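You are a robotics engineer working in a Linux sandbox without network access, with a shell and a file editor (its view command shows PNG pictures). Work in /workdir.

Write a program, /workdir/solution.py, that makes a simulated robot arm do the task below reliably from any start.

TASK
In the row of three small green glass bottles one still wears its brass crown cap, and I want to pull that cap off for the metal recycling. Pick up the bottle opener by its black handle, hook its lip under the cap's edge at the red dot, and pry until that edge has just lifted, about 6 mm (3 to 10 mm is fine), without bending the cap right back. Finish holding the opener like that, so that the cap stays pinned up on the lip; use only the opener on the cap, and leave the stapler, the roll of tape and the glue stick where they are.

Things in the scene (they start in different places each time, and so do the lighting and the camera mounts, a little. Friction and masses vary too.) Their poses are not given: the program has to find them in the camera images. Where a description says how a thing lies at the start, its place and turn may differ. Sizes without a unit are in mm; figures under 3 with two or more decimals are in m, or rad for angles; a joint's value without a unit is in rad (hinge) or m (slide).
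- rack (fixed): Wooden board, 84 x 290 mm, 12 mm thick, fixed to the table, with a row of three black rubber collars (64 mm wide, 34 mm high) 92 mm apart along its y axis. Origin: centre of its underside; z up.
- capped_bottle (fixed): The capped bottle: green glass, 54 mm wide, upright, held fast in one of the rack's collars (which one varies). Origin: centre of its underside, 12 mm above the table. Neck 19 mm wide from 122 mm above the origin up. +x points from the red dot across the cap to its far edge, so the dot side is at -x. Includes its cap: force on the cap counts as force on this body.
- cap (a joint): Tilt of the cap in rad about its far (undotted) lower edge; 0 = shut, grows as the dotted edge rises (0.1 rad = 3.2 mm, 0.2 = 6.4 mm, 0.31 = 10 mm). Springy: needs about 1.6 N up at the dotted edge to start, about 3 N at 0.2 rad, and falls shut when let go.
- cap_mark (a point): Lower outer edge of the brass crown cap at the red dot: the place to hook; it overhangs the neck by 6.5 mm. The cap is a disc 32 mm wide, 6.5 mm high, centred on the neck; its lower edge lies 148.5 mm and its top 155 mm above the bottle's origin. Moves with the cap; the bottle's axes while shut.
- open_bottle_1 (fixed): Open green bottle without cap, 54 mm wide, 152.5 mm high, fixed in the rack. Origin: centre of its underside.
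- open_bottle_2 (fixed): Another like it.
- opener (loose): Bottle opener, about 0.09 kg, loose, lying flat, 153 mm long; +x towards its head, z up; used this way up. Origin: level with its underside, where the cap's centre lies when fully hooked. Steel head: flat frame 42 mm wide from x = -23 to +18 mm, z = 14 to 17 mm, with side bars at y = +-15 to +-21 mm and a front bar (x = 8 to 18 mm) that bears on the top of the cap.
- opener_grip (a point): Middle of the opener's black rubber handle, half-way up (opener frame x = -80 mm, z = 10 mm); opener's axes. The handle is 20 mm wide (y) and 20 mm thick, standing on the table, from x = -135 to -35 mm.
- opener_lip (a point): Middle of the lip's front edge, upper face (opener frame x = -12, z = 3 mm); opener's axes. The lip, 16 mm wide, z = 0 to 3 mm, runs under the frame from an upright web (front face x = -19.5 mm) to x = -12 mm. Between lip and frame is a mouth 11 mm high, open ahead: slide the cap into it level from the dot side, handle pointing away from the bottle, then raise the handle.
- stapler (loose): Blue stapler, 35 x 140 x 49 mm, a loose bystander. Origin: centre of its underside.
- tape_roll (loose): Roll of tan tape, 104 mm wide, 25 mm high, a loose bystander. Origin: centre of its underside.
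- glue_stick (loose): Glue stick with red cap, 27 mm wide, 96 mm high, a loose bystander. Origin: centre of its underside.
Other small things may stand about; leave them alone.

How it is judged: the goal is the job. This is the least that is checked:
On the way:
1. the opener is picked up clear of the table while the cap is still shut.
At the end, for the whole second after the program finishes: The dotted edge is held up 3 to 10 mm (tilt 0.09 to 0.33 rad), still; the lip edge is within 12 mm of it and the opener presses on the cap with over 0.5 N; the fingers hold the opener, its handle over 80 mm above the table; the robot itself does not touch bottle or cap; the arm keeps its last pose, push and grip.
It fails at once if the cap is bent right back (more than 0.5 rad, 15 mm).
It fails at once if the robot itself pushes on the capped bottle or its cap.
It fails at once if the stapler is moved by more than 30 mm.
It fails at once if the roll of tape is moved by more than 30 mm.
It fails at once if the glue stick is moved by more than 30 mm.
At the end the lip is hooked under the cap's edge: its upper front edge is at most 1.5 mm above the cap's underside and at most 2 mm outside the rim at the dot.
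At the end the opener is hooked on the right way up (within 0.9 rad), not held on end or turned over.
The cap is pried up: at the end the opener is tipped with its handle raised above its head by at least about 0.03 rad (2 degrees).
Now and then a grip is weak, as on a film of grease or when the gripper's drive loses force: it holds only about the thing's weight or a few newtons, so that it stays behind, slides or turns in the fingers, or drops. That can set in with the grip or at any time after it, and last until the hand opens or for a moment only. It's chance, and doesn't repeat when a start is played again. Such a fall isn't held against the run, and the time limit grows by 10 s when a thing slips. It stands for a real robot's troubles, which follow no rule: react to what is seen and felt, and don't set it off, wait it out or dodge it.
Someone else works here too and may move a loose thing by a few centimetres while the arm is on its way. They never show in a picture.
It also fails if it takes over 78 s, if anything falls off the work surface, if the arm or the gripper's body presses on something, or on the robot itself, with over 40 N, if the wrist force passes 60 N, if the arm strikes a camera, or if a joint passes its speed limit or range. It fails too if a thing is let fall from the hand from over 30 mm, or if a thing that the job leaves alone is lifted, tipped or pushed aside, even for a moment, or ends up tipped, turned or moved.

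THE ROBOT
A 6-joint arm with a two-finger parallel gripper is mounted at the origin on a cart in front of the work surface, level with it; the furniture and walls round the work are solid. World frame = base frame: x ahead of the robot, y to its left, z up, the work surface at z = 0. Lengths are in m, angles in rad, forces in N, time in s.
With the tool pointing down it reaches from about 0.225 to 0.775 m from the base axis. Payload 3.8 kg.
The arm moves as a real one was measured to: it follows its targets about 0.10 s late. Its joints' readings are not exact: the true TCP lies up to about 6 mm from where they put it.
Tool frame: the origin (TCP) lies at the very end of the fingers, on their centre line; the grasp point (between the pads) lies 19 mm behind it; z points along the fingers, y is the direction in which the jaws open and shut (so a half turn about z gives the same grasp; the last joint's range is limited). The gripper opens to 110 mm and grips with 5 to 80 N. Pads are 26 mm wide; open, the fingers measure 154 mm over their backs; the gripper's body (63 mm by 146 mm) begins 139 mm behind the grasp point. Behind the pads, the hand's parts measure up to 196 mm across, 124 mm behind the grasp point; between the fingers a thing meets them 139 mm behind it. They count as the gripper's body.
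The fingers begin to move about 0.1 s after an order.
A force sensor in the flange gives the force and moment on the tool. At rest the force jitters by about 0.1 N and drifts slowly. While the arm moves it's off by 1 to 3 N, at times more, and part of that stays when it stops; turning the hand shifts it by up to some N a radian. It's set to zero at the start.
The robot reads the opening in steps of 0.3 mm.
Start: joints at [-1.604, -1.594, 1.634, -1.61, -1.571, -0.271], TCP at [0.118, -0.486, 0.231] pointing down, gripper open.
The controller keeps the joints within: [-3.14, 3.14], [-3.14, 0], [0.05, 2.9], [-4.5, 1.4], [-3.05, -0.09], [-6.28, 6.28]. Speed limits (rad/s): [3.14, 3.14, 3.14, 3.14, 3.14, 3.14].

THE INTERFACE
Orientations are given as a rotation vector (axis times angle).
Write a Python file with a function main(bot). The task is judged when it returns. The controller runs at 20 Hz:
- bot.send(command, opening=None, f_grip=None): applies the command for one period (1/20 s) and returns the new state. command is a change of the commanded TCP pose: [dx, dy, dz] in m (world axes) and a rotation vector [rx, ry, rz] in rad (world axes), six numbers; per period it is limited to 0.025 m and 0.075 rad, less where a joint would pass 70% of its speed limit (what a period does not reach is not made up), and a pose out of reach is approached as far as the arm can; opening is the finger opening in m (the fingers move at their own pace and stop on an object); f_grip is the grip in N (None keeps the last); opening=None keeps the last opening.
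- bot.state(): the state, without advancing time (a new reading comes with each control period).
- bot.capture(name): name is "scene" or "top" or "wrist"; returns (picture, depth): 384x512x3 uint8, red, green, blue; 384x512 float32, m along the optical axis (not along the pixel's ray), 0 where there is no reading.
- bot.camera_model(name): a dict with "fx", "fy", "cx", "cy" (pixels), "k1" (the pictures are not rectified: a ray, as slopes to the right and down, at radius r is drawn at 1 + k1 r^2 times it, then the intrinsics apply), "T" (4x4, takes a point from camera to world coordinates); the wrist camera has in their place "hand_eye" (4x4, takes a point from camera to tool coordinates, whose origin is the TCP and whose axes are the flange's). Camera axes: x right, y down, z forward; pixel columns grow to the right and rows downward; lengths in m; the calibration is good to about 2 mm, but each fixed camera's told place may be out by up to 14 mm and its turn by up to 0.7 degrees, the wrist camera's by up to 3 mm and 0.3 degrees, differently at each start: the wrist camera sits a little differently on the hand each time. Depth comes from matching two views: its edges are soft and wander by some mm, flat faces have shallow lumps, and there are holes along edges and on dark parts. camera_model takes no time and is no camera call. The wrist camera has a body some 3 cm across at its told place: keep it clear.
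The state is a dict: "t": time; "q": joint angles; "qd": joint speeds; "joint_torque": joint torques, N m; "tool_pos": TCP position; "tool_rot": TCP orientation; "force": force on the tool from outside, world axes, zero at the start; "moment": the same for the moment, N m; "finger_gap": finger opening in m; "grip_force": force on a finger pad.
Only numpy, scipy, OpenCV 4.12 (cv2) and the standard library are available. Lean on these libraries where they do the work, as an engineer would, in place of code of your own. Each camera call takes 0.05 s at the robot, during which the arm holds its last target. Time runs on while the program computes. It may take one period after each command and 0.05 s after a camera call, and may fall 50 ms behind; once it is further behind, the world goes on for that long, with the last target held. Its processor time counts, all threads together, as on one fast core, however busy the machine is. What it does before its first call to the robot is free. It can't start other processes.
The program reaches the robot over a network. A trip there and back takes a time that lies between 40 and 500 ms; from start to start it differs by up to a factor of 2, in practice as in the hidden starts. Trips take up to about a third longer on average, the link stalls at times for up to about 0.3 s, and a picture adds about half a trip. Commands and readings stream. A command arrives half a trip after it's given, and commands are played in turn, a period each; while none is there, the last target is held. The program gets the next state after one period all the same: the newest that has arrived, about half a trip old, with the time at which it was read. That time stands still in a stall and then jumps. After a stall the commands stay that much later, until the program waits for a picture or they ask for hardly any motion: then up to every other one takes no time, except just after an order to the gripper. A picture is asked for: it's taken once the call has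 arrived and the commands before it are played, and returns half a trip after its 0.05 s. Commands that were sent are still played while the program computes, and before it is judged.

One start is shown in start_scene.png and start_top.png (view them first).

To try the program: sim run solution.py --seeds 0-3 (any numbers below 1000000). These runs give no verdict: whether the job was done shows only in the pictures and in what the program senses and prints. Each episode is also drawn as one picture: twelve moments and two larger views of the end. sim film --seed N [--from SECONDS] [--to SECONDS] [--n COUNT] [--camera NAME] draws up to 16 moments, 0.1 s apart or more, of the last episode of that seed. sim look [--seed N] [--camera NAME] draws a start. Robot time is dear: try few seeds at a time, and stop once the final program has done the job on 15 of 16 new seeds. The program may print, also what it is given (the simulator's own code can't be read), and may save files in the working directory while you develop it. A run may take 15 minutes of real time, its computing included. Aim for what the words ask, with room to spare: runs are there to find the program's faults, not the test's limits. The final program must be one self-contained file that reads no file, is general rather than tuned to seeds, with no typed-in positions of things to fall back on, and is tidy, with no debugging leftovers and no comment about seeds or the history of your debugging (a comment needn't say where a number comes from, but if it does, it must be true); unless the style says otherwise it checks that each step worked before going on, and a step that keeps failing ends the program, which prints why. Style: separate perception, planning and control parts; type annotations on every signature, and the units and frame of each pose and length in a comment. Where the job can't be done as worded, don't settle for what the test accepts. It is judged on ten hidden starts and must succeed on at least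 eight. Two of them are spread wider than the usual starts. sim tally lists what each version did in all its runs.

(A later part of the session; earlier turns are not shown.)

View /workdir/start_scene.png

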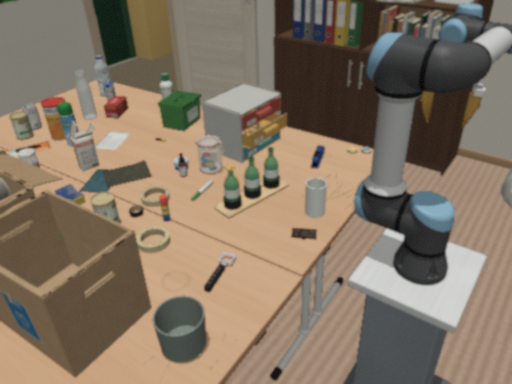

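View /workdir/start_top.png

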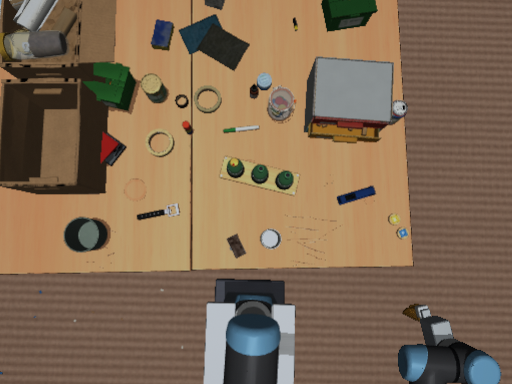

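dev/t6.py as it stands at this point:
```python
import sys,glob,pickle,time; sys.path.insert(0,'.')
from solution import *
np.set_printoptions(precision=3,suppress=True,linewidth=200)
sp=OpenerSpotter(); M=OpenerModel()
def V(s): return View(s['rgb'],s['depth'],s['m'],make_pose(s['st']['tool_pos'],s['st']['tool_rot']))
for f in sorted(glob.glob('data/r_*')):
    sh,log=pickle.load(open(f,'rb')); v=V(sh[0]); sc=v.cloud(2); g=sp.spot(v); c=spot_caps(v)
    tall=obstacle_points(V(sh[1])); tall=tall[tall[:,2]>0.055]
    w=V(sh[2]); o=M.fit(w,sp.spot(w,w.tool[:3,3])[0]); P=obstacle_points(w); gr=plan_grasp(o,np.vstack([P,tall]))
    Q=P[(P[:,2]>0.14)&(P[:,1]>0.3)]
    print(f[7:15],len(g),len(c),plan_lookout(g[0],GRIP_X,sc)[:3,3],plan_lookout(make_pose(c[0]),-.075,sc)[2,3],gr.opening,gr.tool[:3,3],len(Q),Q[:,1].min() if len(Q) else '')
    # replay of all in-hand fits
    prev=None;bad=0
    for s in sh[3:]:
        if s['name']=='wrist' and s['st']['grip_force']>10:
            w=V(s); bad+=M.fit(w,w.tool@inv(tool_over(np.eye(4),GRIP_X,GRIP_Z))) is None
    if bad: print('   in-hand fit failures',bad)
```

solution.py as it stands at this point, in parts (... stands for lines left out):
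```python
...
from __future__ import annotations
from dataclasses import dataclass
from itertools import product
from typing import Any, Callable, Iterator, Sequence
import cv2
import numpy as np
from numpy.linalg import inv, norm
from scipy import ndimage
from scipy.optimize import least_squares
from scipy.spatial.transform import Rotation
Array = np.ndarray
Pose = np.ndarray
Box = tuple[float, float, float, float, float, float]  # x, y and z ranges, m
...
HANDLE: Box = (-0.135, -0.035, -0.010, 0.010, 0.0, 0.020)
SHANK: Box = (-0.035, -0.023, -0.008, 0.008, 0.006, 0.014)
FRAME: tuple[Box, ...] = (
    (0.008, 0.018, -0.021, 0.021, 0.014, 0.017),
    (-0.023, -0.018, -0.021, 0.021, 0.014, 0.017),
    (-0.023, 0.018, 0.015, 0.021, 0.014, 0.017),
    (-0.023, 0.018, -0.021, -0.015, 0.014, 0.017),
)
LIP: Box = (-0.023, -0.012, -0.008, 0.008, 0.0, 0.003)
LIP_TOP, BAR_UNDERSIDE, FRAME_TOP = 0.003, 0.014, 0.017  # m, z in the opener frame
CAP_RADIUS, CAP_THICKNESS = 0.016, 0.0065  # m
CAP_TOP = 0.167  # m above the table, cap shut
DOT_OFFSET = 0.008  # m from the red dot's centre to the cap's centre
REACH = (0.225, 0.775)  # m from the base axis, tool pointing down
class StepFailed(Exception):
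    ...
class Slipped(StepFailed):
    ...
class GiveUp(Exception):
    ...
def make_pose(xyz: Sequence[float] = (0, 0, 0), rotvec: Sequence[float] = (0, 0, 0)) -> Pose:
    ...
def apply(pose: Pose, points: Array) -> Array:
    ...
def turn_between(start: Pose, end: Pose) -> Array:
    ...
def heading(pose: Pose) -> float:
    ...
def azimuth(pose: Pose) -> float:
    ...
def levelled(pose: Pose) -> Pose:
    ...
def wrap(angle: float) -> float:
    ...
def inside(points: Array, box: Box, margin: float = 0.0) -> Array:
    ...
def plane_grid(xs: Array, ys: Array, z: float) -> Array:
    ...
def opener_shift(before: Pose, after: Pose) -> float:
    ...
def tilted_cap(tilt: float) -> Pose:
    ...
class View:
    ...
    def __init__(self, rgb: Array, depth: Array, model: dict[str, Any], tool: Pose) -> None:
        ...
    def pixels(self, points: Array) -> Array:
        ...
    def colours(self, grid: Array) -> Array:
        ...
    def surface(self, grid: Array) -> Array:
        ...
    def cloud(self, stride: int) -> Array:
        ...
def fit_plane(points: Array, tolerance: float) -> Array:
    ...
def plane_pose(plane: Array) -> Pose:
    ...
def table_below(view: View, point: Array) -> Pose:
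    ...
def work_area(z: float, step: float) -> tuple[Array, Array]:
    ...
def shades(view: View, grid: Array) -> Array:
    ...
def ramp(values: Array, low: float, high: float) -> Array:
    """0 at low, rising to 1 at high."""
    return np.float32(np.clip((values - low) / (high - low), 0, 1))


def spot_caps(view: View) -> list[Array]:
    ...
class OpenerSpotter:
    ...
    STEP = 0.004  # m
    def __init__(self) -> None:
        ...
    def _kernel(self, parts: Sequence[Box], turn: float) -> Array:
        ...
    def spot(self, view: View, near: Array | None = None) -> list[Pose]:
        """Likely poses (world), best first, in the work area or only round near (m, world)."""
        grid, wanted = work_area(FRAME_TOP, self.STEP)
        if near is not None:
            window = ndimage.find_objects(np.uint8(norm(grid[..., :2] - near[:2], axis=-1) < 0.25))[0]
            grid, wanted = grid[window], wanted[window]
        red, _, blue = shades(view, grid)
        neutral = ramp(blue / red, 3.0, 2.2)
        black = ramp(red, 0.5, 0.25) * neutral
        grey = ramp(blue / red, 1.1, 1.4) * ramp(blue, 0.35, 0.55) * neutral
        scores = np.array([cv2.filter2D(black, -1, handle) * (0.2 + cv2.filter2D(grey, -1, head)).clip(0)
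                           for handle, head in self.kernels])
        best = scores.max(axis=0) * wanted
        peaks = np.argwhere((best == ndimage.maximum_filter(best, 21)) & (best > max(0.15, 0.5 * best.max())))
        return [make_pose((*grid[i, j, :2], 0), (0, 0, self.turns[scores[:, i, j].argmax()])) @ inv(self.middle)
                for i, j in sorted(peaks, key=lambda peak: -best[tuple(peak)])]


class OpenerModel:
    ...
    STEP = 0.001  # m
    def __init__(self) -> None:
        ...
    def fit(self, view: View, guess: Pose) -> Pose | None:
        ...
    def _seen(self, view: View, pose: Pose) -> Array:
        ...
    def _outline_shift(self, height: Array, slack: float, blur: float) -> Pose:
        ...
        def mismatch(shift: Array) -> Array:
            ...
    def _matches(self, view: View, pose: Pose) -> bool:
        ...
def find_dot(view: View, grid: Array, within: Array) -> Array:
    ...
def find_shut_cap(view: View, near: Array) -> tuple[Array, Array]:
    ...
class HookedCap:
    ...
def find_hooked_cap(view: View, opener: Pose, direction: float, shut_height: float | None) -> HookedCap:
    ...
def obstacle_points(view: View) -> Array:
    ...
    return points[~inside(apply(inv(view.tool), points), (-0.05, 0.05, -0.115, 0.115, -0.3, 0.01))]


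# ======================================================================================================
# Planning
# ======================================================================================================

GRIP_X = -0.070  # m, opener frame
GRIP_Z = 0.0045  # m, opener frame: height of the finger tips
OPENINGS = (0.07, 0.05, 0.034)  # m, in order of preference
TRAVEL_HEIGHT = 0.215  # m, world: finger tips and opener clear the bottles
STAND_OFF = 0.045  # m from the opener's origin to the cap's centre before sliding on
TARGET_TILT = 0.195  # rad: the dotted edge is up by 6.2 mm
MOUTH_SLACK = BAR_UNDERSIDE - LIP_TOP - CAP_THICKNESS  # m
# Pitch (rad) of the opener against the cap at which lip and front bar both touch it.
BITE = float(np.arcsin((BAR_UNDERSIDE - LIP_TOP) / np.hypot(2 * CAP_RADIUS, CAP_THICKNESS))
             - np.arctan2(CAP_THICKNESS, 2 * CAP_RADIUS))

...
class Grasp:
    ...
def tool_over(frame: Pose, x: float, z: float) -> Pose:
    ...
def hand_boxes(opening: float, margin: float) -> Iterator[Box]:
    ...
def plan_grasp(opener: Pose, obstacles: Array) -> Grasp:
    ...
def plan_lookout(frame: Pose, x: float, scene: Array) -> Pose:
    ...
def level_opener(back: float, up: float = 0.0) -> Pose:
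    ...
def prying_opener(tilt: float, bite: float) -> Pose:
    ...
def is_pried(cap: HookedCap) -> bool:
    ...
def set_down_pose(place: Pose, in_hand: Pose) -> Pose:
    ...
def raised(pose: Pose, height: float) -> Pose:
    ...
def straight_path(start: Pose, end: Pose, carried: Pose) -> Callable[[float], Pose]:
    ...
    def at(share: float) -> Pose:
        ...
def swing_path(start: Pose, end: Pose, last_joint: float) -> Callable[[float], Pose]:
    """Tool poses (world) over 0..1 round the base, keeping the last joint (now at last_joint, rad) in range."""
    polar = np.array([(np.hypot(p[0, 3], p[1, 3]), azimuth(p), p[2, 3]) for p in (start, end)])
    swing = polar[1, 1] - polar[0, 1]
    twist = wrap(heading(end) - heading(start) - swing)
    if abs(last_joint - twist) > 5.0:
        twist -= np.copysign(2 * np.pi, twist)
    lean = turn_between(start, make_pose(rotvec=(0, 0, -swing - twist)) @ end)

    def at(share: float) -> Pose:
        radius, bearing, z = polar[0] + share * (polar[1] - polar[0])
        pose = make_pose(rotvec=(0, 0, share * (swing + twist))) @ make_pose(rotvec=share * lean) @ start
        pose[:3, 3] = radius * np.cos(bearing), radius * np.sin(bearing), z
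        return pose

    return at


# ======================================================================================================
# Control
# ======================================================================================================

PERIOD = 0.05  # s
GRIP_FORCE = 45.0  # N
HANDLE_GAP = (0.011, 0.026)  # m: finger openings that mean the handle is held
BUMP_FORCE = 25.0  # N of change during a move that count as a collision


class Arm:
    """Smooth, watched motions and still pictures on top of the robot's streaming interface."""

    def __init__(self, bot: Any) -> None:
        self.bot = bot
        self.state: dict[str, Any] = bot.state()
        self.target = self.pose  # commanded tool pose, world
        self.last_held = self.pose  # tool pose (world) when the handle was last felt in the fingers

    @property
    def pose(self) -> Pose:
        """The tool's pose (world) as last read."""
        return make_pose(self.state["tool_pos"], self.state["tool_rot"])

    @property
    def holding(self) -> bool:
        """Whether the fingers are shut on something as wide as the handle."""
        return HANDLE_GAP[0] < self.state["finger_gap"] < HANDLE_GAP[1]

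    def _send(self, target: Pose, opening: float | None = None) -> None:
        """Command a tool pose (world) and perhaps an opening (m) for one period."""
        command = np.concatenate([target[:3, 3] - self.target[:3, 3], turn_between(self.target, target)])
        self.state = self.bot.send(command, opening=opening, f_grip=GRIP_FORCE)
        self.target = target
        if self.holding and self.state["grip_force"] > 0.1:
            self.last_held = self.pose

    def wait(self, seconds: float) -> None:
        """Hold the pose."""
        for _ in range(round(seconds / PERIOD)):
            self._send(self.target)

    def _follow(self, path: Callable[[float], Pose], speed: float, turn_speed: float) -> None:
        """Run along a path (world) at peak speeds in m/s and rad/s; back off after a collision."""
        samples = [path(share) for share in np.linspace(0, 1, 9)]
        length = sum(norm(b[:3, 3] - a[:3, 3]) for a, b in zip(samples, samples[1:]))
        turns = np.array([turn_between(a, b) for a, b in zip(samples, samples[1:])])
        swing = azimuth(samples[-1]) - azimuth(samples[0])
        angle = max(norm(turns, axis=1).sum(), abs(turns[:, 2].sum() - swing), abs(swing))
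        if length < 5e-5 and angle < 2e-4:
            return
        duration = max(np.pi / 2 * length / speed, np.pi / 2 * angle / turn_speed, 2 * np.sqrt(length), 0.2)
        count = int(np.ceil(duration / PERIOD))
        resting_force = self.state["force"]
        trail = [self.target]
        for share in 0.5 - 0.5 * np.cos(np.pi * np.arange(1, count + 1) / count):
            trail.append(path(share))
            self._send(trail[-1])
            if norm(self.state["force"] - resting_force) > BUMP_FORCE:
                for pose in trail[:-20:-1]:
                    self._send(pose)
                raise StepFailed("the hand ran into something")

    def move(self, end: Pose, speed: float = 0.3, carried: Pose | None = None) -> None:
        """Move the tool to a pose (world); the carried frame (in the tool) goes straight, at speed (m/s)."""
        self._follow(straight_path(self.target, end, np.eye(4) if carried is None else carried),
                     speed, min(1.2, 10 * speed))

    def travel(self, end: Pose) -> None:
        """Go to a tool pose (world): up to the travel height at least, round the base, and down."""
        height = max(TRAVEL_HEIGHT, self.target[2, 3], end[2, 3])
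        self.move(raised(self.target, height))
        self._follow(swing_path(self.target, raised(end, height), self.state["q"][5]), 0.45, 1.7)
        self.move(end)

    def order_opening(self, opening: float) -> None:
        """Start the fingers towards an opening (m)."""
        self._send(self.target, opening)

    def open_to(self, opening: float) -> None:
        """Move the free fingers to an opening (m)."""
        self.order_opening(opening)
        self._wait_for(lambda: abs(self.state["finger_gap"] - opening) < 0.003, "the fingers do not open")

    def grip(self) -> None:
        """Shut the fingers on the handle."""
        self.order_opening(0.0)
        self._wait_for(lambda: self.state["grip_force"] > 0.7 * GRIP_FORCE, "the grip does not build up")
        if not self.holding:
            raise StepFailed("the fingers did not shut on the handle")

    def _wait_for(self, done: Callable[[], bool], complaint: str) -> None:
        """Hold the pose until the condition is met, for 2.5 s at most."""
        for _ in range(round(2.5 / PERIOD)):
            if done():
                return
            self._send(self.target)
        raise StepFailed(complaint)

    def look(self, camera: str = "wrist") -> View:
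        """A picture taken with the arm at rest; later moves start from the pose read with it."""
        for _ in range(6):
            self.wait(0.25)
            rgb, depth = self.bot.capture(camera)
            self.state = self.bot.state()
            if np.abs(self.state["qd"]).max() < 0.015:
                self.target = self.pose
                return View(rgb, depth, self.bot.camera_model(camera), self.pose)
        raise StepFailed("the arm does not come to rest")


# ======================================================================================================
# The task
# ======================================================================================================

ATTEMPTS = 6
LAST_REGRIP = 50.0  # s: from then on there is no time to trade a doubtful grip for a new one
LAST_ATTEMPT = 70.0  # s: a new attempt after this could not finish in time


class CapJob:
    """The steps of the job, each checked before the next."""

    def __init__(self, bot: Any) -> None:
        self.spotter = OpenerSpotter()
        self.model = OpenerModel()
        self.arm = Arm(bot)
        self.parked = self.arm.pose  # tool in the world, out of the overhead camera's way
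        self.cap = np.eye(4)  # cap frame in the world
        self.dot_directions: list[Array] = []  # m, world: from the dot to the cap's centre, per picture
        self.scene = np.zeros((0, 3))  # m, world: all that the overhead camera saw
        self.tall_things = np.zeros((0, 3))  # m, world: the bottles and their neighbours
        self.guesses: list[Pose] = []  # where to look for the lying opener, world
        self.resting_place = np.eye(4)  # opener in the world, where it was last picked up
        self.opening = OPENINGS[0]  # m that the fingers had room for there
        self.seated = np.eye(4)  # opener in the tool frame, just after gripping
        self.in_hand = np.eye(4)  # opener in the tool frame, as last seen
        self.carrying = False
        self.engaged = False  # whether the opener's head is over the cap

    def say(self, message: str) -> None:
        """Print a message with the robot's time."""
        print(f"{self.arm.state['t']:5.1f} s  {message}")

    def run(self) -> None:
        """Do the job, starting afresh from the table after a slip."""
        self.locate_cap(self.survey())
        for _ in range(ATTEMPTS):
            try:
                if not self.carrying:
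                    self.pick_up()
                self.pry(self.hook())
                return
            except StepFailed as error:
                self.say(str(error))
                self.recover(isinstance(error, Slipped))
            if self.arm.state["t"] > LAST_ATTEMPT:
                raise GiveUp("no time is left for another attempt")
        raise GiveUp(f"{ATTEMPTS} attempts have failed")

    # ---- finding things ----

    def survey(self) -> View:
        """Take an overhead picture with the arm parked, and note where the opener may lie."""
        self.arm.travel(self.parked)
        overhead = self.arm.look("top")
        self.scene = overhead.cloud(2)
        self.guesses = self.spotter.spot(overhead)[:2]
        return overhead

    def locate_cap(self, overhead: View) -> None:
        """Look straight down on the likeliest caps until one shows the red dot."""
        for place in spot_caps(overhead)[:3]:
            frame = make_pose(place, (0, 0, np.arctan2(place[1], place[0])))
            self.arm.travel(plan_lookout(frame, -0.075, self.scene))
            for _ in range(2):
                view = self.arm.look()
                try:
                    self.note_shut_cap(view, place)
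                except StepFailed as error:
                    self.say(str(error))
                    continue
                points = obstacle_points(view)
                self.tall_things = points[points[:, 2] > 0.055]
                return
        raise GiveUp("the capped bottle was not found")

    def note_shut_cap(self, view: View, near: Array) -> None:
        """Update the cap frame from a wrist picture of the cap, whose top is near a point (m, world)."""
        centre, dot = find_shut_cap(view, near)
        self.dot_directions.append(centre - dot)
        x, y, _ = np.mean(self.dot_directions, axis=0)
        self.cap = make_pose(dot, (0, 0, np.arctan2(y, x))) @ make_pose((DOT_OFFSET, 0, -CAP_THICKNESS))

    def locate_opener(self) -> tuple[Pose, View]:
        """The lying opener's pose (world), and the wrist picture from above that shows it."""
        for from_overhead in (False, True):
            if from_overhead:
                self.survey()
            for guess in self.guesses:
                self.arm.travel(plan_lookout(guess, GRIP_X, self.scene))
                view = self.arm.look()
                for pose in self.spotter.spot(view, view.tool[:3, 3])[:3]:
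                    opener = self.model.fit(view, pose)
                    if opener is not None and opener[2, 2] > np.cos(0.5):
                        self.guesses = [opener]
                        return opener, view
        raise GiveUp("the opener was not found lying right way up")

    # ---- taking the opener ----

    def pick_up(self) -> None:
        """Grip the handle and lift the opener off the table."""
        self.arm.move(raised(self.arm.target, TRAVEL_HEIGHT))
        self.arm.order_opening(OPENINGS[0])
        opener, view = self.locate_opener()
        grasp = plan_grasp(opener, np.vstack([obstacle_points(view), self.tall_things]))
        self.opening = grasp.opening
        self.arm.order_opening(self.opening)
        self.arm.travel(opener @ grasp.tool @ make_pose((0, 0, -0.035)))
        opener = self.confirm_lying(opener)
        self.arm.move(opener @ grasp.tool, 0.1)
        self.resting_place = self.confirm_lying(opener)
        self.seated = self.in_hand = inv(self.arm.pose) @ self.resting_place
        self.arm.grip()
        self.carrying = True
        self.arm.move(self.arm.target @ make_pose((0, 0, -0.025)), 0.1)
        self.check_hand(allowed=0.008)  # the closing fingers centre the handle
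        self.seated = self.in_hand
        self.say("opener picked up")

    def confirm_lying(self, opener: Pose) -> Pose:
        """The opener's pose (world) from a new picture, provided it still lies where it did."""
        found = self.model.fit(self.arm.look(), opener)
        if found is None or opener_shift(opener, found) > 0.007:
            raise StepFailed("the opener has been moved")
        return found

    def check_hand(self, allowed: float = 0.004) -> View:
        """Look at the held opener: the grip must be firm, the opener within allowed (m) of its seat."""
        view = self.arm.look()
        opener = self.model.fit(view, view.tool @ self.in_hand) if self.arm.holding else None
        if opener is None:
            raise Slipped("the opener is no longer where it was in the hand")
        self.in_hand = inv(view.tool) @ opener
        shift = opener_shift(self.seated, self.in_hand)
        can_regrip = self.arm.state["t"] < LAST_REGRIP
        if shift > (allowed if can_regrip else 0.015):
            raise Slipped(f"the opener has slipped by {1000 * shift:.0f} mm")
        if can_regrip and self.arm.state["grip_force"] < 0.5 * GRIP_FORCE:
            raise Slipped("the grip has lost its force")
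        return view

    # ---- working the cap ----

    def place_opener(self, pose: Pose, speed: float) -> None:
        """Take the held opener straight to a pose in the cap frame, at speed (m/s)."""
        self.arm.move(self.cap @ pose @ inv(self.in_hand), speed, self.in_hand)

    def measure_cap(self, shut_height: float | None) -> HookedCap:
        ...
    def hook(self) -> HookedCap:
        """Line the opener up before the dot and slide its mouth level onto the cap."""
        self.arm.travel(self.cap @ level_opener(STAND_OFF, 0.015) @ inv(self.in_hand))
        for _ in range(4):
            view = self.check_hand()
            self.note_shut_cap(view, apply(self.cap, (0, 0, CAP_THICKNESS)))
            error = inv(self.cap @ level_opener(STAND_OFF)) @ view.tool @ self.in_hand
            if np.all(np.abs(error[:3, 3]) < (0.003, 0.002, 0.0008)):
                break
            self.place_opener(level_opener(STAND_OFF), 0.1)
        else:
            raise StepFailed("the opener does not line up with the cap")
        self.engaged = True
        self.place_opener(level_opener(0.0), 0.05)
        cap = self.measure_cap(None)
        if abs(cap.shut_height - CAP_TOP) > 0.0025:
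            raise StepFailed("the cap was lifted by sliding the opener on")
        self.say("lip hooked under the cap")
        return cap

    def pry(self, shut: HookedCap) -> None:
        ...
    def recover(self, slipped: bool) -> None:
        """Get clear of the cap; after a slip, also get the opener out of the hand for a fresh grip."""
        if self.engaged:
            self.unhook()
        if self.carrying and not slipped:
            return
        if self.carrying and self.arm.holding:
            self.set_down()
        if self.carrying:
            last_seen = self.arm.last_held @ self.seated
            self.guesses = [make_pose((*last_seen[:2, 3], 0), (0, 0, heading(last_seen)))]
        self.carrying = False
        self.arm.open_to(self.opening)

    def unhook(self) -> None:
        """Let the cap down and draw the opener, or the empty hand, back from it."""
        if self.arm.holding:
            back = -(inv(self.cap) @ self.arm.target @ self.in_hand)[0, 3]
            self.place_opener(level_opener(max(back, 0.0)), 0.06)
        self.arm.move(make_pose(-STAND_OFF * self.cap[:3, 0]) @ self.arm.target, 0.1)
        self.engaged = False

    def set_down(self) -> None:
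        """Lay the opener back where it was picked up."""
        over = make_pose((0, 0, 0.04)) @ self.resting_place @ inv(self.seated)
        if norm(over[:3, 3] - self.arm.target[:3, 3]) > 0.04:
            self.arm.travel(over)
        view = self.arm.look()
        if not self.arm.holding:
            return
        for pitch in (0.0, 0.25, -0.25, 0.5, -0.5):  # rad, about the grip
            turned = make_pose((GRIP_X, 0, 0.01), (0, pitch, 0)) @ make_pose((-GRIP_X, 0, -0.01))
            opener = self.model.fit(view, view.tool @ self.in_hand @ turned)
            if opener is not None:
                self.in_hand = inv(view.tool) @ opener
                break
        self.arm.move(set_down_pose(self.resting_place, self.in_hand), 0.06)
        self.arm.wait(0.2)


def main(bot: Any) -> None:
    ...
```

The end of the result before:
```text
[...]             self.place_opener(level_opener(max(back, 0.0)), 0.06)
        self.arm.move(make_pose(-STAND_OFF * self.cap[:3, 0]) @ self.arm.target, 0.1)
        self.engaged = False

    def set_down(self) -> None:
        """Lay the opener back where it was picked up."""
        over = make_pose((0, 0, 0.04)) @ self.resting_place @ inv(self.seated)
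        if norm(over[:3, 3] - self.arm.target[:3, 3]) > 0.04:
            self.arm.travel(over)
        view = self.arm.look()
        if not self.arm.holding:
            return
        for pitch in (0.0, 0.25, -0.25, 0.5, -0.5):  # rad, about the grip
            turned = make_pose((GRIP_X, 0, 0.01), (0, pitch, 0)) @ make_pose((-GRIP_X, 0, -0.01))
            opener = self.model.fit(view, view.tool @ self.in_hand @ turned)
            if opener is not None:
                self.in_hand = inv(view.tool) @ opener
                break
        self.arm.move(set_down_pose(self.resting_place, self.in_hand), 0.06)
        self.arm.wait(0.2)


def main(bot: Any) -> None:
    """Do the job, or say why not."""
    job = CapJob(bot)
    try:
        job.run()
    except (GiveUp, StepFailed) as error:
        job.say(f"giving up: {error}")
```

```bash
cd /workdir; python3 - <<'E'
s=open('solution.py').read()
def rep(a,b):
    global s
    assert s.count(a)==1,(s.count(a),a)
    s=s.replace(a,b)
a=s.index("    def check_hand("); b=s.index("    # ---- working the cap")
s=s[:a]+'''    def check_hand(self, max_shift: float = 0.004, max_sag: float = 0.0007) -> View:
        """Look at the held opener, and see that the grip is firm.

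        The fingers flex under load, so its corners may be max_shift (m) from their seat. Between the pads it
        may have sunk by max_sag (m) only: that is the first sign of a greasy grip.
        """
        view = self.arm.look()
        opener = self.model.fit(view, view.tool @ self.in_hand) if self.arm.holding else None
        if opener is None:
            raise Slipped("the opener is no longer where it was in the hand")
        self.in_hand = inv(view.tool) @ opener
        shift = opener_shift(self.seated, self.in_hand)
        sag = (apply(self.in_hand, GRIP_POINT) - apply(self.seated, GRIP_POINT))[2]
        can_regrip = self.arm.state["t"] < LAST_REGRIP
        if shift > WORST_SHIFT or (can_regrip and (shift > max_shift or sag > max_sag)):
            raise Slipped(f"the opener has slipped by {1000 * shift:.0f} mm")
        if can_regrip and self.arm.state["grip_force"] < 0.5 * GRIP_FORCE:
            raise Slipped("the grip has lost its force")
        return view

'''+s[b:]
rep("self.check_hand(allowed=0.008)","self.check_hand(max_shift=0.008, max_sag=0.0015)")
rep("LAST_ATTEMPT = 70.0","WORST_SHIFT = 0.015  # m in the tool frame: a slip beyond this is not worked with even then\nLAST_ATTEMPT = 70.0")
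rep("GRIP_X = -0.070  # m, opener frame\n","GRIP_X = -0.070  # m, opener frame: near the centre of mass\nGRIP_POINT = np.array([GRIP_X, 0.0, 0.01])  # m, opener frame: the handle's centre line between the pads\n")
rep("make_pose((GRIP_X, 0, 0.01), (0, pitch, 0)) @ make_pose((-GRIP_X, 0, -0.01))","make_pose(GRIP_POINT, (0, pitch, 0)) @ make_pose(-GRIP_POINT)")
rep('''        """Whether the fingers are shut on something as wide as the handle."""
        return HANDLE_GAP[0] < self.state["finger_gap"] < HANDLE_GAP[1]''','''        """Whether the fingers press on something as wide as the handle."""
        return HANDLE_GAP[0] < self.state["finger_gap"] < HANDLE_GAP[1] and self.state["grip_force"] > 0.1''')
rep('''if self.holding and self.state["grip_force"] > 0.1:''','if self.holding:')
rep('''self._wait_for(lambda: abs(self.state["finger_gap"] - opening) < 0.003, "the fingers do not open")''','''self._wait_for("finger_gap", opening - 0.003, "the fingers do not open")''')
rep('''self._wait_for(lambda: self.state["grip_force"] > 0.7 * GRIP_FORCE, "the grip does not build up")''','''self._wait_for("grip_force", 0.7 * GRIP_FORCE, "the grip does not build up")''')
rep('''    def _wait_for(self, done: Callable[[], bool], complaint: str) -> None:
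        """Hold the pose until the condition is met, for 2.5 s at most."""
        for _ in range(round(2.5 / PERIOD)):
            if done():''','''    def _wait_for(self, reading: str, least: float, complaint: str) -> None:
        """Hold the pose until a reading of the state has risen to least (its own unit), for 2 s at most."""
        for _ in range(round(2.0 / PERIOD)):
            if self.state[reading] > least:''')
rep('"""Move the free fingers to an opening (m)."""','"""Open the fingers to an opening (m)."""')
rep("for i, j in sorted(peaks, key=lambda peak: -best[tuple(peak)])]","for i, j in peaks[np.argsort(-best[tuple(peaks.T)])]]")
rep("self.arm.travel(plan_lookout(frame, -0.075, self.scene))","self.arm.travel(plan_lookout(frame, -CAMERA_AHEAD, self.scene))")
rep("STAND_OFF = 0.045","CAMERA_AHEAD = 0.075  # m from the tool's axis to the wrist camera\nSTAND_OFF = 0.045")
rep("        self.arm.travel(opener @ grasp.tool @ make_pose((0, 0, -0.035)))","        self.arm.travel(opener @ grasp.tool @ make_pose((0, 0, -0.035)))  # m, tool frame: just above")
rep("        self.arm.move(self.arm.target @ make_pose((0, 0, -0.025)), 0.1)","        self.arm.move(self.arm.target @ make_pose((0, 0, -0.025)), 0.1)  # m, tool frame: off the table")
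rep("(0.003, 0.002, 0.0008)):","(0.003, 0.002, 0.0008)):  # m, opener frame")
rep("        over = make_pose((0, 0, 0.04)) @ self.resting_place @ inv(self.seated)","        over = make_pose((0, 0, 0.04)) @ self.resting_place @ inv(self.seated)  # tool in the world")
rep("            last_seen = self.arm.last_held @ self.seated","            last_seen = self.arm.last_held @ self.seated  # opener in the world")
rep("            back = -(inv(self.cap) @ self.arm.target @ self.in_hand)[0, 3]","            back = -(inv(self.cap) @ self.arm.target @ self.in_hand)[0, 3]  # m, cap frame")
rep('"""0 at low, rising to 1 at high."""','"""0 at low and 1 at high, linear between."""')
open('solution.py','w').write(s)
E
sed -n 300,605p solution.py; awk 'length>115' solution.py; python3 -m pyflakes solution.py; python3 dev/t6.py | tail -4
```

```text
        floor = np.where(self.top > 0, self.top, FRAME_TOP) - slack
        solid = np.float32(self.top > 0)
        known = (height < HANDLE[5] + slack) | (np.isnan(height) & self.head)
        seen = cv2.GaussianBlur(np.float32(np.where(known, height > floor, solid)), (0, 0), blur)
        template = cv2.GaussianBlur(solid, (0, 0), blur)
        flat, corner = self.grid[..., :2], self.grid[0, 0, :2]

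        def mismatch(shift: Array) -> Array:
            moved = flat - shift[:2] + shift[2] * flat[..., ::-1] * (1, -1)
            cells = (moved[::2, ::2] - corner) / self.STEP
            return (ndimage.map_coordinates(template, cells.transpose(2, 0, 1), np.float64, order=1)
                    - seen[::2, ::2]).ravel()

        x, y, turn = least_squares(mismatch, np.zeros(3), x_scale=(0.001, 0.001, 0.01), method="lm",
                                   ftol=1e-3).x
        return make_pose((x, y, 0), (0, 0, turn))

    def _matches(self, view: View, pose: Pose) -> bool:
        """Whether frame and handle are seen where the pose (world) puts them, with the lip underneath."""
        height = self._seen(view, pose)[..., 2]
        close = np.abs(height - self.top) < 0.0025
        handle = self.core & ~self.head & (height < HANDLE[5] + 0.01)  # without holes and hidden parts
        return (close[self.core & self.head].mean() > 0.6 and close[handle].sum() > max(150, 0.6 * handle.sum())
                and np.mean(height[self.lip] > FRAME_TOP) < 0.4)


def find_dot(view: View, grid: Array, within: Array) -> Array:
    """Centre (m, world) of the red dot on a grid (m, world) laid on the cap's top."""
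    red, green, _ = np.moveaxis(view.colours(grid) + 1, -1, 0)
    redness = np.nan_to_num(1 - green / red)
    weight = np.clip((redness - np.median(redness[within]) - 0.1) / 0.2, 0, 1) * within
    labels, count = ndimage.label(weight > 0)
    if count:
        weight *= labels == 1 + np.argmax(ndimage.sum_labels(weight, labels, np.arange(1, count + 1)))
    if not 1.5e-5 < weight.sum() * norm(grid[1, 0] - grid[0, 0]) ** 2 < 9e-5:  # m^2
        raise StepFailed("the red dot is not to be seen on the cap")
    return np.average(grid.reshape(-1, 3), axis=0, weights=weight.ravel())


def find_shut_cap(view: View, near: Array) -> tuple[Array, Array]:
    """Centres (m, world) of the shut cap's top and of its dot; near (m, world) is a guess of the first."""
    step = 0.0005  # m
    span = np.arange(-0.05, 0.05, step)
    centre = np.array(near, float)
    for tolerance in (0.015, 0.008):  # m
        grid = plane_grid(span, span, 0.0) + centre
        heights = view.surface(grid)[..., 2]
        disc = ndimage.binary_closing(np.abs(heights - centre[2]) < tolerance, iterations=2)
        disc = ndimage.binary_fill_holes(disc)
        room = ndimage.distance_transform_edt(disc)
        seed = np.unravel_index(np.argmax(room), room.shape)
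        if not 0.7 * CAP_RADIUS < room[seed] * step < 1.2 * CAP_RADIUS:
            raise StepFailed("no cap-sized disc where the cap should be")
        distance = norm(grid - grid[seed], axis=-1)
        centre = grid[disc & (distance < 1.2 * CAP_RADIUS)].mean(axis=0)
        centre[2] = np.nanmedian(heights[distance < 0.7 * CAP_RADIUS])
    grid[..., 2] = centre[2]
    return centre, find_dot(view, grid, distance < 0.9 * CAP_RADIUS)


@dataclass
class HookedCap:
    """The cap as seen through the opener's frame."""

    frame: Pose  # cap frame in the world
    shut_height: float  # m of its top above the table when shut
    tilt: float  # rad, from the height of its top above the table
    slope: float  # rad, the same angle from the slope of its top
    overlap: float  # m that the lip reaches under the rim
    lip_gap: float  # m from the lip up to the rim
    bar_gap: float  # m from the cap's far upper edge up to the front bar


def find_hooked_cap(view: View, opener: Pose, direction: float, shut_height: float | None) -> HookedCap:
    """Measure the cap inside the opener (pose in the world), given the cap frame's heading (rad, world).

    shut_height (m above the table) is where its top was seen when shut; None says that it is shut now.
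    """
    window = plane_grid(np.arange(-0.0165, 0.0065, 0.0005), np.arange(-0.013, 0.0131, 0.0005), 0.0115)
    grid = apply(opener, window)
    points = view.surface(grid)
    level = apply(inv(opener), points)[..., 2]
    on_cap = (level > LIP_TOP + 0.003) & (level < BAR_UNDERSIDE + 0.0015)
    if on_cap.mean() < 0.4:
        raise StepFailed("the cap is not in the opener's mouth")
    dot = find_dot(view, grid, on_cap | np.isnan(level))

    table = table_below(view, dot)
    axes = table @ make_pose(rotvec=(0, 0, direction))  # on the table below the dot, with the cap's axes
    top = apply(inv(axes), points[on_cap])
    top = top[(norm(top[:, :2] - (DOT_OFFSET, 0), axis=1) < 0.8 * CAP_RADIUS) & (norm(top[:, :2], axis=1) > 0.005)]
    if len(top) < 200:
        raise StepFailed("too little of the cap is in view")
    plane = fit_plane(top, 0.001)
    middle = top.mean(axis=0)
    height = float(plane @ (middle[0], middle[1], 1))
    if shut_height is None:
        shut_height = height
    tilt = float(np.arctan2(height - shut_height, DOT_OFFSET + CAP_RADIUS - middle[0]))
    dot_x = apply(tilted_cap(tilt), (-DOT_OFFSET, 0, CAP_THICKNESS))[0]
    frame = axes @ make_pose((-dot_x, 0, shut_height - CAP_THICKNESS))
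    rim, far_edge = apply(inv(opener) @ frame @ tilted_cap(tilt),
                          [(-CAP_RADIUS, 0, 0), (CAP_RADIUS, 0, CAP_THICKNESS)])
    return HookedCap(frame, shut_height, tilt, float(-np.arctan(plane[0])), LIP[1] - rim[0],
                     rim[2] - LIP_TOP, BAR_UNDERSIDE - far_edge[2])


def obstacle_points(view: View) -> Array:
    """Points (m, world) of everything in a wrist picture but the hand."""
    points = view.cloud(2)
    return points[~inside(apply(inv(view.tool), points), (-0.05, 0.05, -0.115, 0.115, -0.3, 0.01))]


# ======================================================================================================
# Planning
# ======================================================================================================

GRIP_X = -0.070  # m, opener frame: near the centre of mass
GRIP_POINT = np.array([GRIP_X, 0.0, 0.01])  # m, opener frame: the handle's centre line between the pads
GRIP_Z = 0.0045  # m, opener frame: height of the finger tips
OPENINGS = (0.07, 0.05, 0.034)  # m, in order of preference
TRAVEL_HEIGHT = 0.215  # m, world: finger tips and opener clear the bottles
CAMERA_AHEAD = 0.075  # m from the tool's axis to the wrist camera
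STAND_OFF = 0.045  # m from the opener's origin to the cap's centre before sliding on
TARGET_TILT = 0.195  # rad: the dotted edge is up by 6.2 mm
MOUTH_SLACK = BAR_UNDERSIDE - LIP_TOP - CAP_THICKNESS  # m
# Pitch (rad) of the opener against the cap at which lip and front bar both touch it.
BITE = float(np.arcsin((BAR_UNDERSIDE - LIP_TOP) / np.hypot(2 * CAP_RADIUS, CAP_THICKNESS))
             - np.arctan2(CAP_THICKNESS, 2 * CAP_RADIUS))


@dataclass
class Grasp:
    """Where and how widely the hand goes round the handle."""

    tool: Pose  # tool in the opener frame
    opening: float  # m


def tool_over(frame: Pose, x: float, z: float) -> Pose:
    """Tool pose (frame's parent) at x, z (m) of the frame: fingers down, camera on the +x side."""
    return frame @ make_pose((x, 0, z), (0, np.pi, 0))


def hand_boxes(opening: float, margin: float) -> Iterator[Box]:
    """The room (m, tool frame) that hand and camera need at this opening (m), with a margin (m) round it."""
    half, thick = opening / 2 + margin, 0.013 + margin
    for near, far, back in ((0.001, -0.03, 0.013), (-0.03, -0.06, 0.023), (-0.06, -0.14, 0.043)):
        yield (-thick, thick, 0.014, half + back, far, near)
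        yield (-thick, thick, -half - back, -0.014, far, near)
    yield (-thick, thick, -half - 0.043, half + 0.043, -0.16, margin - 0.143)
    yield (-0.032 - margin, 0.032 + margin, -0.073 - margin, 0.073 + margin, -0.4, margin - 0.158)
    yield (-0.092 - margin, 0.0, -0.028 - margin, 0.028 + margin, -0.4, margin - 0.2)


def plan_grasp(opener: Pose, obstacles: Array) -> Grasp:
    """The best grasp of the opener (pose in the world) that keeps clear of the points (m, world)."""
    points = apply(inv(opener), obstacles)
    points = points[(norm(points[:, :2] - (GRIP_X, 0), axis=1) < 0.16) & (points[:, 2] > 0.003)]
    for margin, x, z in product((0.008, 0.003), GRIP_X + np.array((0, 0.015, -0.02, -0.04)),
                                (GRIP_Z, GRIP_Z + 0.005)):
        tool = tool_over(np.eye(4), x, z)
        local = apply(inv(tool), points)
        for opening in OPENINGS:
            if sum(inside(local, box).sum() for box in hand_boxes(opening, margin)) < 4:
                return Grasp(tool, opening)
    raise StepFailed("there is no room for the hand round the opener's handle")


def plan_lookout(frame: Pose, x: float, scene: Array) -> Pose:
    """Tool pose (world) for a picture from above x (m) of a frame (world), clear of the scene (m, world)."""
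    tool = tool_over(levelled(frame), x, 0.0)
    heights = np.sort(scene[norm(scene[:, :2] - tool[:2, 3], axis=1) < 0.12, 2])
    tallest = heights[-8] if len(heights) >= 8 else 0.0  # a few stray readings do not count
    return raised(tool, float(np.clip(tallest + 0.025, TRAVEL_HEIGHT, 0.4)))


def level_opener(back: float, up: float = 0.0) -> Pose:
    """The level opener in the cap frame: back and up (m) from having the cap centred in its mouth."""
    return make_pose((-back, 0, up - LIP_TOP - MOUTH_SLACK / 2))


def prying_opener(tilt: float, bite: float) -> Pose:
    """The opener in the cap frame, its lip holding the cap at tilt (rad), pitched by bite (rad) more."""
    return (tilted_cap(tilt) @ make_pose((-CAP_RADIUS, 0, 0), (0, bite, 0))
            @ make_pose((CAP_RADIUS, 0, -LIP_TOP)))


def is_pried(cap: HookedCap) -> bool:
    """Whether the cap is at the wanted tilt, resting on the lip with the front bar on its top."""
    return (abs(cap.tilt - TARGET_TILT) < 0.03 and abs(cap.slope - cap.tilt) < 0.08 and cap.overlap > 0.0028
            and -0.0013 < cap.lip_gap < 0.0007 and cap.bar_gap < 0.0005)


def set_down_pose(place: Pose, in_hand: Pose) -> Pose:
    """Tool pose (world) that lays the opener (in_hand: tool frame) at a place (world), tips off the table."""
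    tool = make_pose((0, 0, 0.001)) @ place @ inv(in_hand)
    lowest_tip = apply(tool, [(-0.013, 0, 0), (0.013, 0, 0)])[:, 2].min()
    return make_pose((0, 0, max(0.0, place[2, 3] + 0.003 - lowest_tip))) @ tool


def raised(pose: Pose, height: float) -> Pose:
    """The pose (world) moved straight up, if need be, to the height (m)."""
    return make_pose((0, 0, max(0.0, height - pose[2, 3]))) @ pose


def straight_path(start: Pose, end: Pose, carried: Pose) -> Callable[[float], Pose]:
    """Tool poses (world) over 0..1 that move a carried frame (in the tool) in a straight line."""
    first, last = start @ carried, end @ carried
    turn, back = turn_between(first, last), inv(carried)

    def at(share: float) -> Pose:
        pose = make_pose(rotvec=share * turn) @ first
        pose[:3, 3] = first[:3, 3] + share * (last[:3, 3] - first[:3, 3])
        return pose @ back

    return at


def swing_path(start: Pose, end: Pose, last_joint: float) -> Callable[[float], Pose]:
    """Tool poses (world) over 0..1 round the base, keeping the last joint (now at last_joint, rad) in range."""
    polar = np.array([(np.hypot(p[0, 3], p[1, 3]), azimuth(p), p[2, 3]) for p in (start, end)])
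    swing = polar[1, 1] - polar[0, 1]
    twist = wrap(heading(end) - heading(start) - swing)
    if abs(last_joint - twist) > 5.0:
        twist -= np.copysign(2 * np.pi, twist)
    lean = turn_between(start, make_pose(rotvec=(0, 0, -swing - twist)) @ end)

    def at(share: float) -> Pose:
        radius, bearing, z = polar[0] + share * (polar[1] - polar[0])
        pose = make_pose(rotvec=(0, 0, share * (swing + twist))) @ make_pose(rotvec=share * lean) @ start
        pose[:3, 3] = radius * np.cos(bearing), radius * np.sin(bearing), z
        return pose

    return at


# ======================================================================================================
# Control
# ======================================================================================================

PERIOD = 0.05  # s
GRIP_FORCE = 45.0  # N
HANDLE_GAP = (0.011, 0.026)  # m: finger openings that mean the handle is held
BUMP_FORCE = 25.0  # N of change during a move that count as a collision


class Arm:
    """Smooth, watched motions and still pictures on top of the robot's streaming interface."""

    def __init__(self, bot: Any) -> None:
        self.bot = bot
        self.state: dict[str, Any] = bot.state()
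        self.target = self.pose  # commanded tool pose, world
        self.last_held = self.pose  # tool pose (world) when the handle was last felt in the fingers

    @property
    def pose(self) -> Pose:
        """The tool's pose (world) as last read."""
        return make_pose(self.state["tool_pos"], self.state["tool_rot"])

    @property
    def holding(self) -> bool:
        """Whether the fingers press on something as wide as the handle."""
        return HANDLE_GAP[0] < self.state["finger_gap"] < HANDLE_GAP[1] and self.state["grip_force"] > 0.1

    def _send(self, target: Pose, opening: float | None = None) -> None:
        """Command a tool pose (world) and perhaps an opening (m) for one period."""
        command = np.concatenate([target[:3, 3] - self.target[:3, 3], turn_between(self.target, target)])
        self.state = self.bot.send(command, opening=opening, f_grip=GRIP_FORCE)
        self.target = target
        if self.holding:
            self.last_held = self.pose

    def wait(self, seconds: float) -> None:
        """Hold the pose."""
        for _ in range(round(seconds / PERIOD)):
            self._send(self.target)

    def _follow(self, path: Callable[[float], Pose], speed: float, turn_speed: float) -> None:
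        """Run along a path (world) at peak speeds in m/s and rad/s; back off after a collision."""
        samples = [path(share) for share in np.linspace(0, 1, 9)]
        length = sum(norm(b[:3, 3] - a[:3, 3]) for a, b in zip(samples, samples[1:]))
        turns = np.array([turn_between(a, b) for a, b in zip(samples, samples[1:])])
        swing = azimuth(samples[-1]) - azimuth(samples[0])
        angle = max(norm(turns, axis=1).sum(), abs(turns[:, 2].sum() - swing), abs(swing))
        if length < 5e-5 and angle < 2e-4:
            return
        duration = max(np.pi / 2 * length / speed, np.pi / 2 * angle / turn_speed, 2 * np.sqrt(length), 0.2)
        count = int(np.ceil(duration / PERIOD))
        resting_force = self.state["force"]
        trail = [self.target]
        for share in 0.5 - 0.5 * np.cos(np.pi * np.arange(1, count + 1) / count):
            trail.append(path(share))
            self._send(trail[-1])
            if norm(self.state["force"] - resting_force) > BUMP_FORCE:
                for pose in trail[:-20:-1]:
                    self._send(pose)
                raise StepFailed("the hand ran into something")

    def move(self, end: Pose, speed: float = 0.3, carried: Pose | None = None) -> None:
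        """Move the tool to a pose (world); the carried frame (in the tool) goes straight, at speed (m/s)."""
        self._follow(straight_path(self.target, end, np.eye(4) if carried is None else carried),
                     speed, min(1.2, 10 * speed))

    def travel(self, end: Pose) -> None:
d09d4a3d 1 1 [0.462 0.419 0.215] 0.215 0.07 [-0.07   0.     0.004] 302 0.5506928041091568
ecf2a03d 1 1 [0.463 0.349 0.215] 0.215 0.07 [-0.07   0.     0.004] 871 0.5455644011781139
eef990a1 1 1 [0.436 0.305 0.215] 0.215 0.07 [-0.07   0.     0.004] 0 
f149767c 1 1 [0.58  0.371 0.215] 0.215 0.07 [-0.07   0.     0.004] 2469 0.5501145331151902
```

```bash
cd /workdir; python3 - <<'E'
import glob,pickle,numpy as np
r=[]
for f in glob.glob('data/r_*'):
    sh,log=pickle.load(open(f,'rb')); F=np.array([l['force'] for l in log])
    r.append(max(np.linalg.norm(F[n:]-F[:-n],axis=1).max() for n in (20,40,60,80)))
print('largest force change within 4 s:',np.sort(r).round(1))
s=open('solution.py').read()
def rep(a,b):
    global s
    assert s.count(a)==1,(s.count(a),a)
    s=s.replace(a,b)
rep("count as a collision\n","count as a collision\nFORCE_DRIFT = 6.0  # N per rad: allowance for the shift of the force reading as the hand turns\n")
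rep("> BUMP_FORCE:","> BUMP_FORCE + FORCE_DRIFT * share * angle:")
rep("np.arange(-0.013, 0.0131, 0.0005), 0.0115)\n","np.arange(-0.013, 0.0131, 0.0005), 0.0115)\n")
rep('''    window = plane_grid(np.arange(-0.0165''','''    # The opening in the frame, at the height of the cap's top: m, opener frame.
    window = plane_grid(np.arange(-0.0165''')
rep('''    top = apply(inv(axes), points[on_cap])
    top = top[(norm(top[:, :2] - (DOT_OFFSET, 0), axis=1) < 0.8 * CAP_RADIUS) & (norm(top[:, :2], axis=1) > 0.005)]
''','''    top = apply(inv(axes), points[on_cap])  # m, in those axes
    from_centre, from_dot = norm(top[:, :2] - (DOT_OFFSET, 0), axis=1), norm(top[:, :2], axis=1)
    top = top[(from_centre < 0.8 * CAP_RADIUS) & (from_dot > 0.005)]
''')
open('solution.py','w').write(s)
E
sim run solution.py --seeds 100-107
```

```text
largest force change within 4 s: [ 4.8  4.8  5.5  6.4  6.5  6.7  6.9  7.7  7.9  8.1  8.1  8.2  8.2  9.5
  9.6 12.9 15.3 15.5 16.5 20.5]
seed 100: ran (22.57 s, 0.28 s of it while the program computed)
  peaks (forces smoothed over 0.04 s; joint_speed as a share of its limit): {'wrist_N': 5.08, 'joint_speed': 0.3}
  printed:
     10.3 s  opener picked up
     16.6 s  lip hooked under the cap
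     21.2 s  done: the dotted edge is held up by 5.9 mm
seed 101: ran (36.33 s, 0.33 s of it while the program computed)
  peaks (forces smoothed over 0.04 s; joint_speed as a share of its limit): {'wrist_N': 2.52, 'joint_speed': 0.27}
  printed:
     11.0 s  opener picked up
     14.9 s  the opener is no longer where it was in the hand
     23.2 s  opener picked up
     30.2 s  lip hooked under the cap
     34.9 s  done: the dotted edge is held up by 5.8 mm
seed 102: ran (31.14 s, 0.39 s of it while the program computed)
  peaks (forces smoothed over 0.04 s; joint_speed as a share of its limit): {'wrist_N': 3.47, 'joint_speed': 0.32}; upsets: ['opener was moved 26 mm at 5.1 s']
  printed:
     10.5 s  opener picked up
     14.5 s  the opener is no longer where it was in the hand
     20.6 s  opener picked up
     25.6 s  lip hooked under the cap
     29.8 s  done: the dotted edge is held up by 5.8 mm
seed 103: ran (25.86 s, 0.27 s of it while the program computed)
  peaks (forces smoothed over 0.04 s; joint_speed as a share of its limit): {'wrist_N': 2.83, 'joint_speed': 0.36}; upsets: ['opener was moved 18 mm at 6.3 s']
  printed:
     12.4 s  opener picked up
     19.8 s  lip hooked under the cap
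     24.4 s  done: the dotted edge is held up by 6.1 mm
seed 104: ran (21.82 s, 0.26 s of it while the program computed)
  peaks (forces smoothed over 0.04 s; joint_speed as a share of its limit): {'wrist_N': 2.65, 'joint_speed': 0.28}
  printed:
     10.2 s  opener picked up
     16.1 s  lip hooked under the cap
     20.4 s  done: the dotted edge is held up by 6.0 mm
seed 105: ran (26.49 s, 0.39 s of it while the program computed)
  peaks (forces smoothed over 0.04 s; joint_speed as a share of its limit): {'wrist_N': 2.77, 'joint_speed': 0.29}; upsets: ['opener was moved 29 mm at 6.8 s']
  printed:
      7.8 s  the opener has been moved
     14.2 s  opener picked up
     20.7 s  lip hooked under the cap
     25.1 s  done: the dotted edge is held up by 5.9 mm
seed 106: ran (22.25 s, 0.22 s of it while the program computed)
  peaks (forces smoothed over 0.04 s; joint_speed as a share of its limit): {'wrist_N': 5.06, 'joint_speed': 0.27}
  printed:
     10.5 s  opener picked up
     16.7 s  lip hooked under the cap
     20.9 s  done: the dotted edge is held up by 5.9 mm
seed 107: ran (25.07 s, 0.24 s of it while the program computed)
  peaks (forces smoothed over 0.04 s; joint_speed as a share of its limit): {'wrist_N': 3.34, 'joint_speed': 0.36}
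  printed:
     11.4 s  opener picked up
     19.4 s  lip hooked under the cap
     23.7 s  done: the dotted edge is held up by 5.9 mm
seed 100 drawn, picture: /workdir/pics/film_40_100.png
seed 101 drawn, picture: /workdir/pics/film_40_101.png
seed 102 drawn, picture: /workdir/pics/film_40_102.png
seed 103 drawn, picture: /workdir/pics/film_40_103.png
seed 104 drawn, picture: /workdir/pics/film_40_104.png
seed 105 drawn, picture: /workdir/pics/film_40_105.png
seed 106 drawn, picture: /workdir/pics/film_40_106.png
seed 107 drawn, picture: /workdir/pics/film_40_107.png
8 run
```

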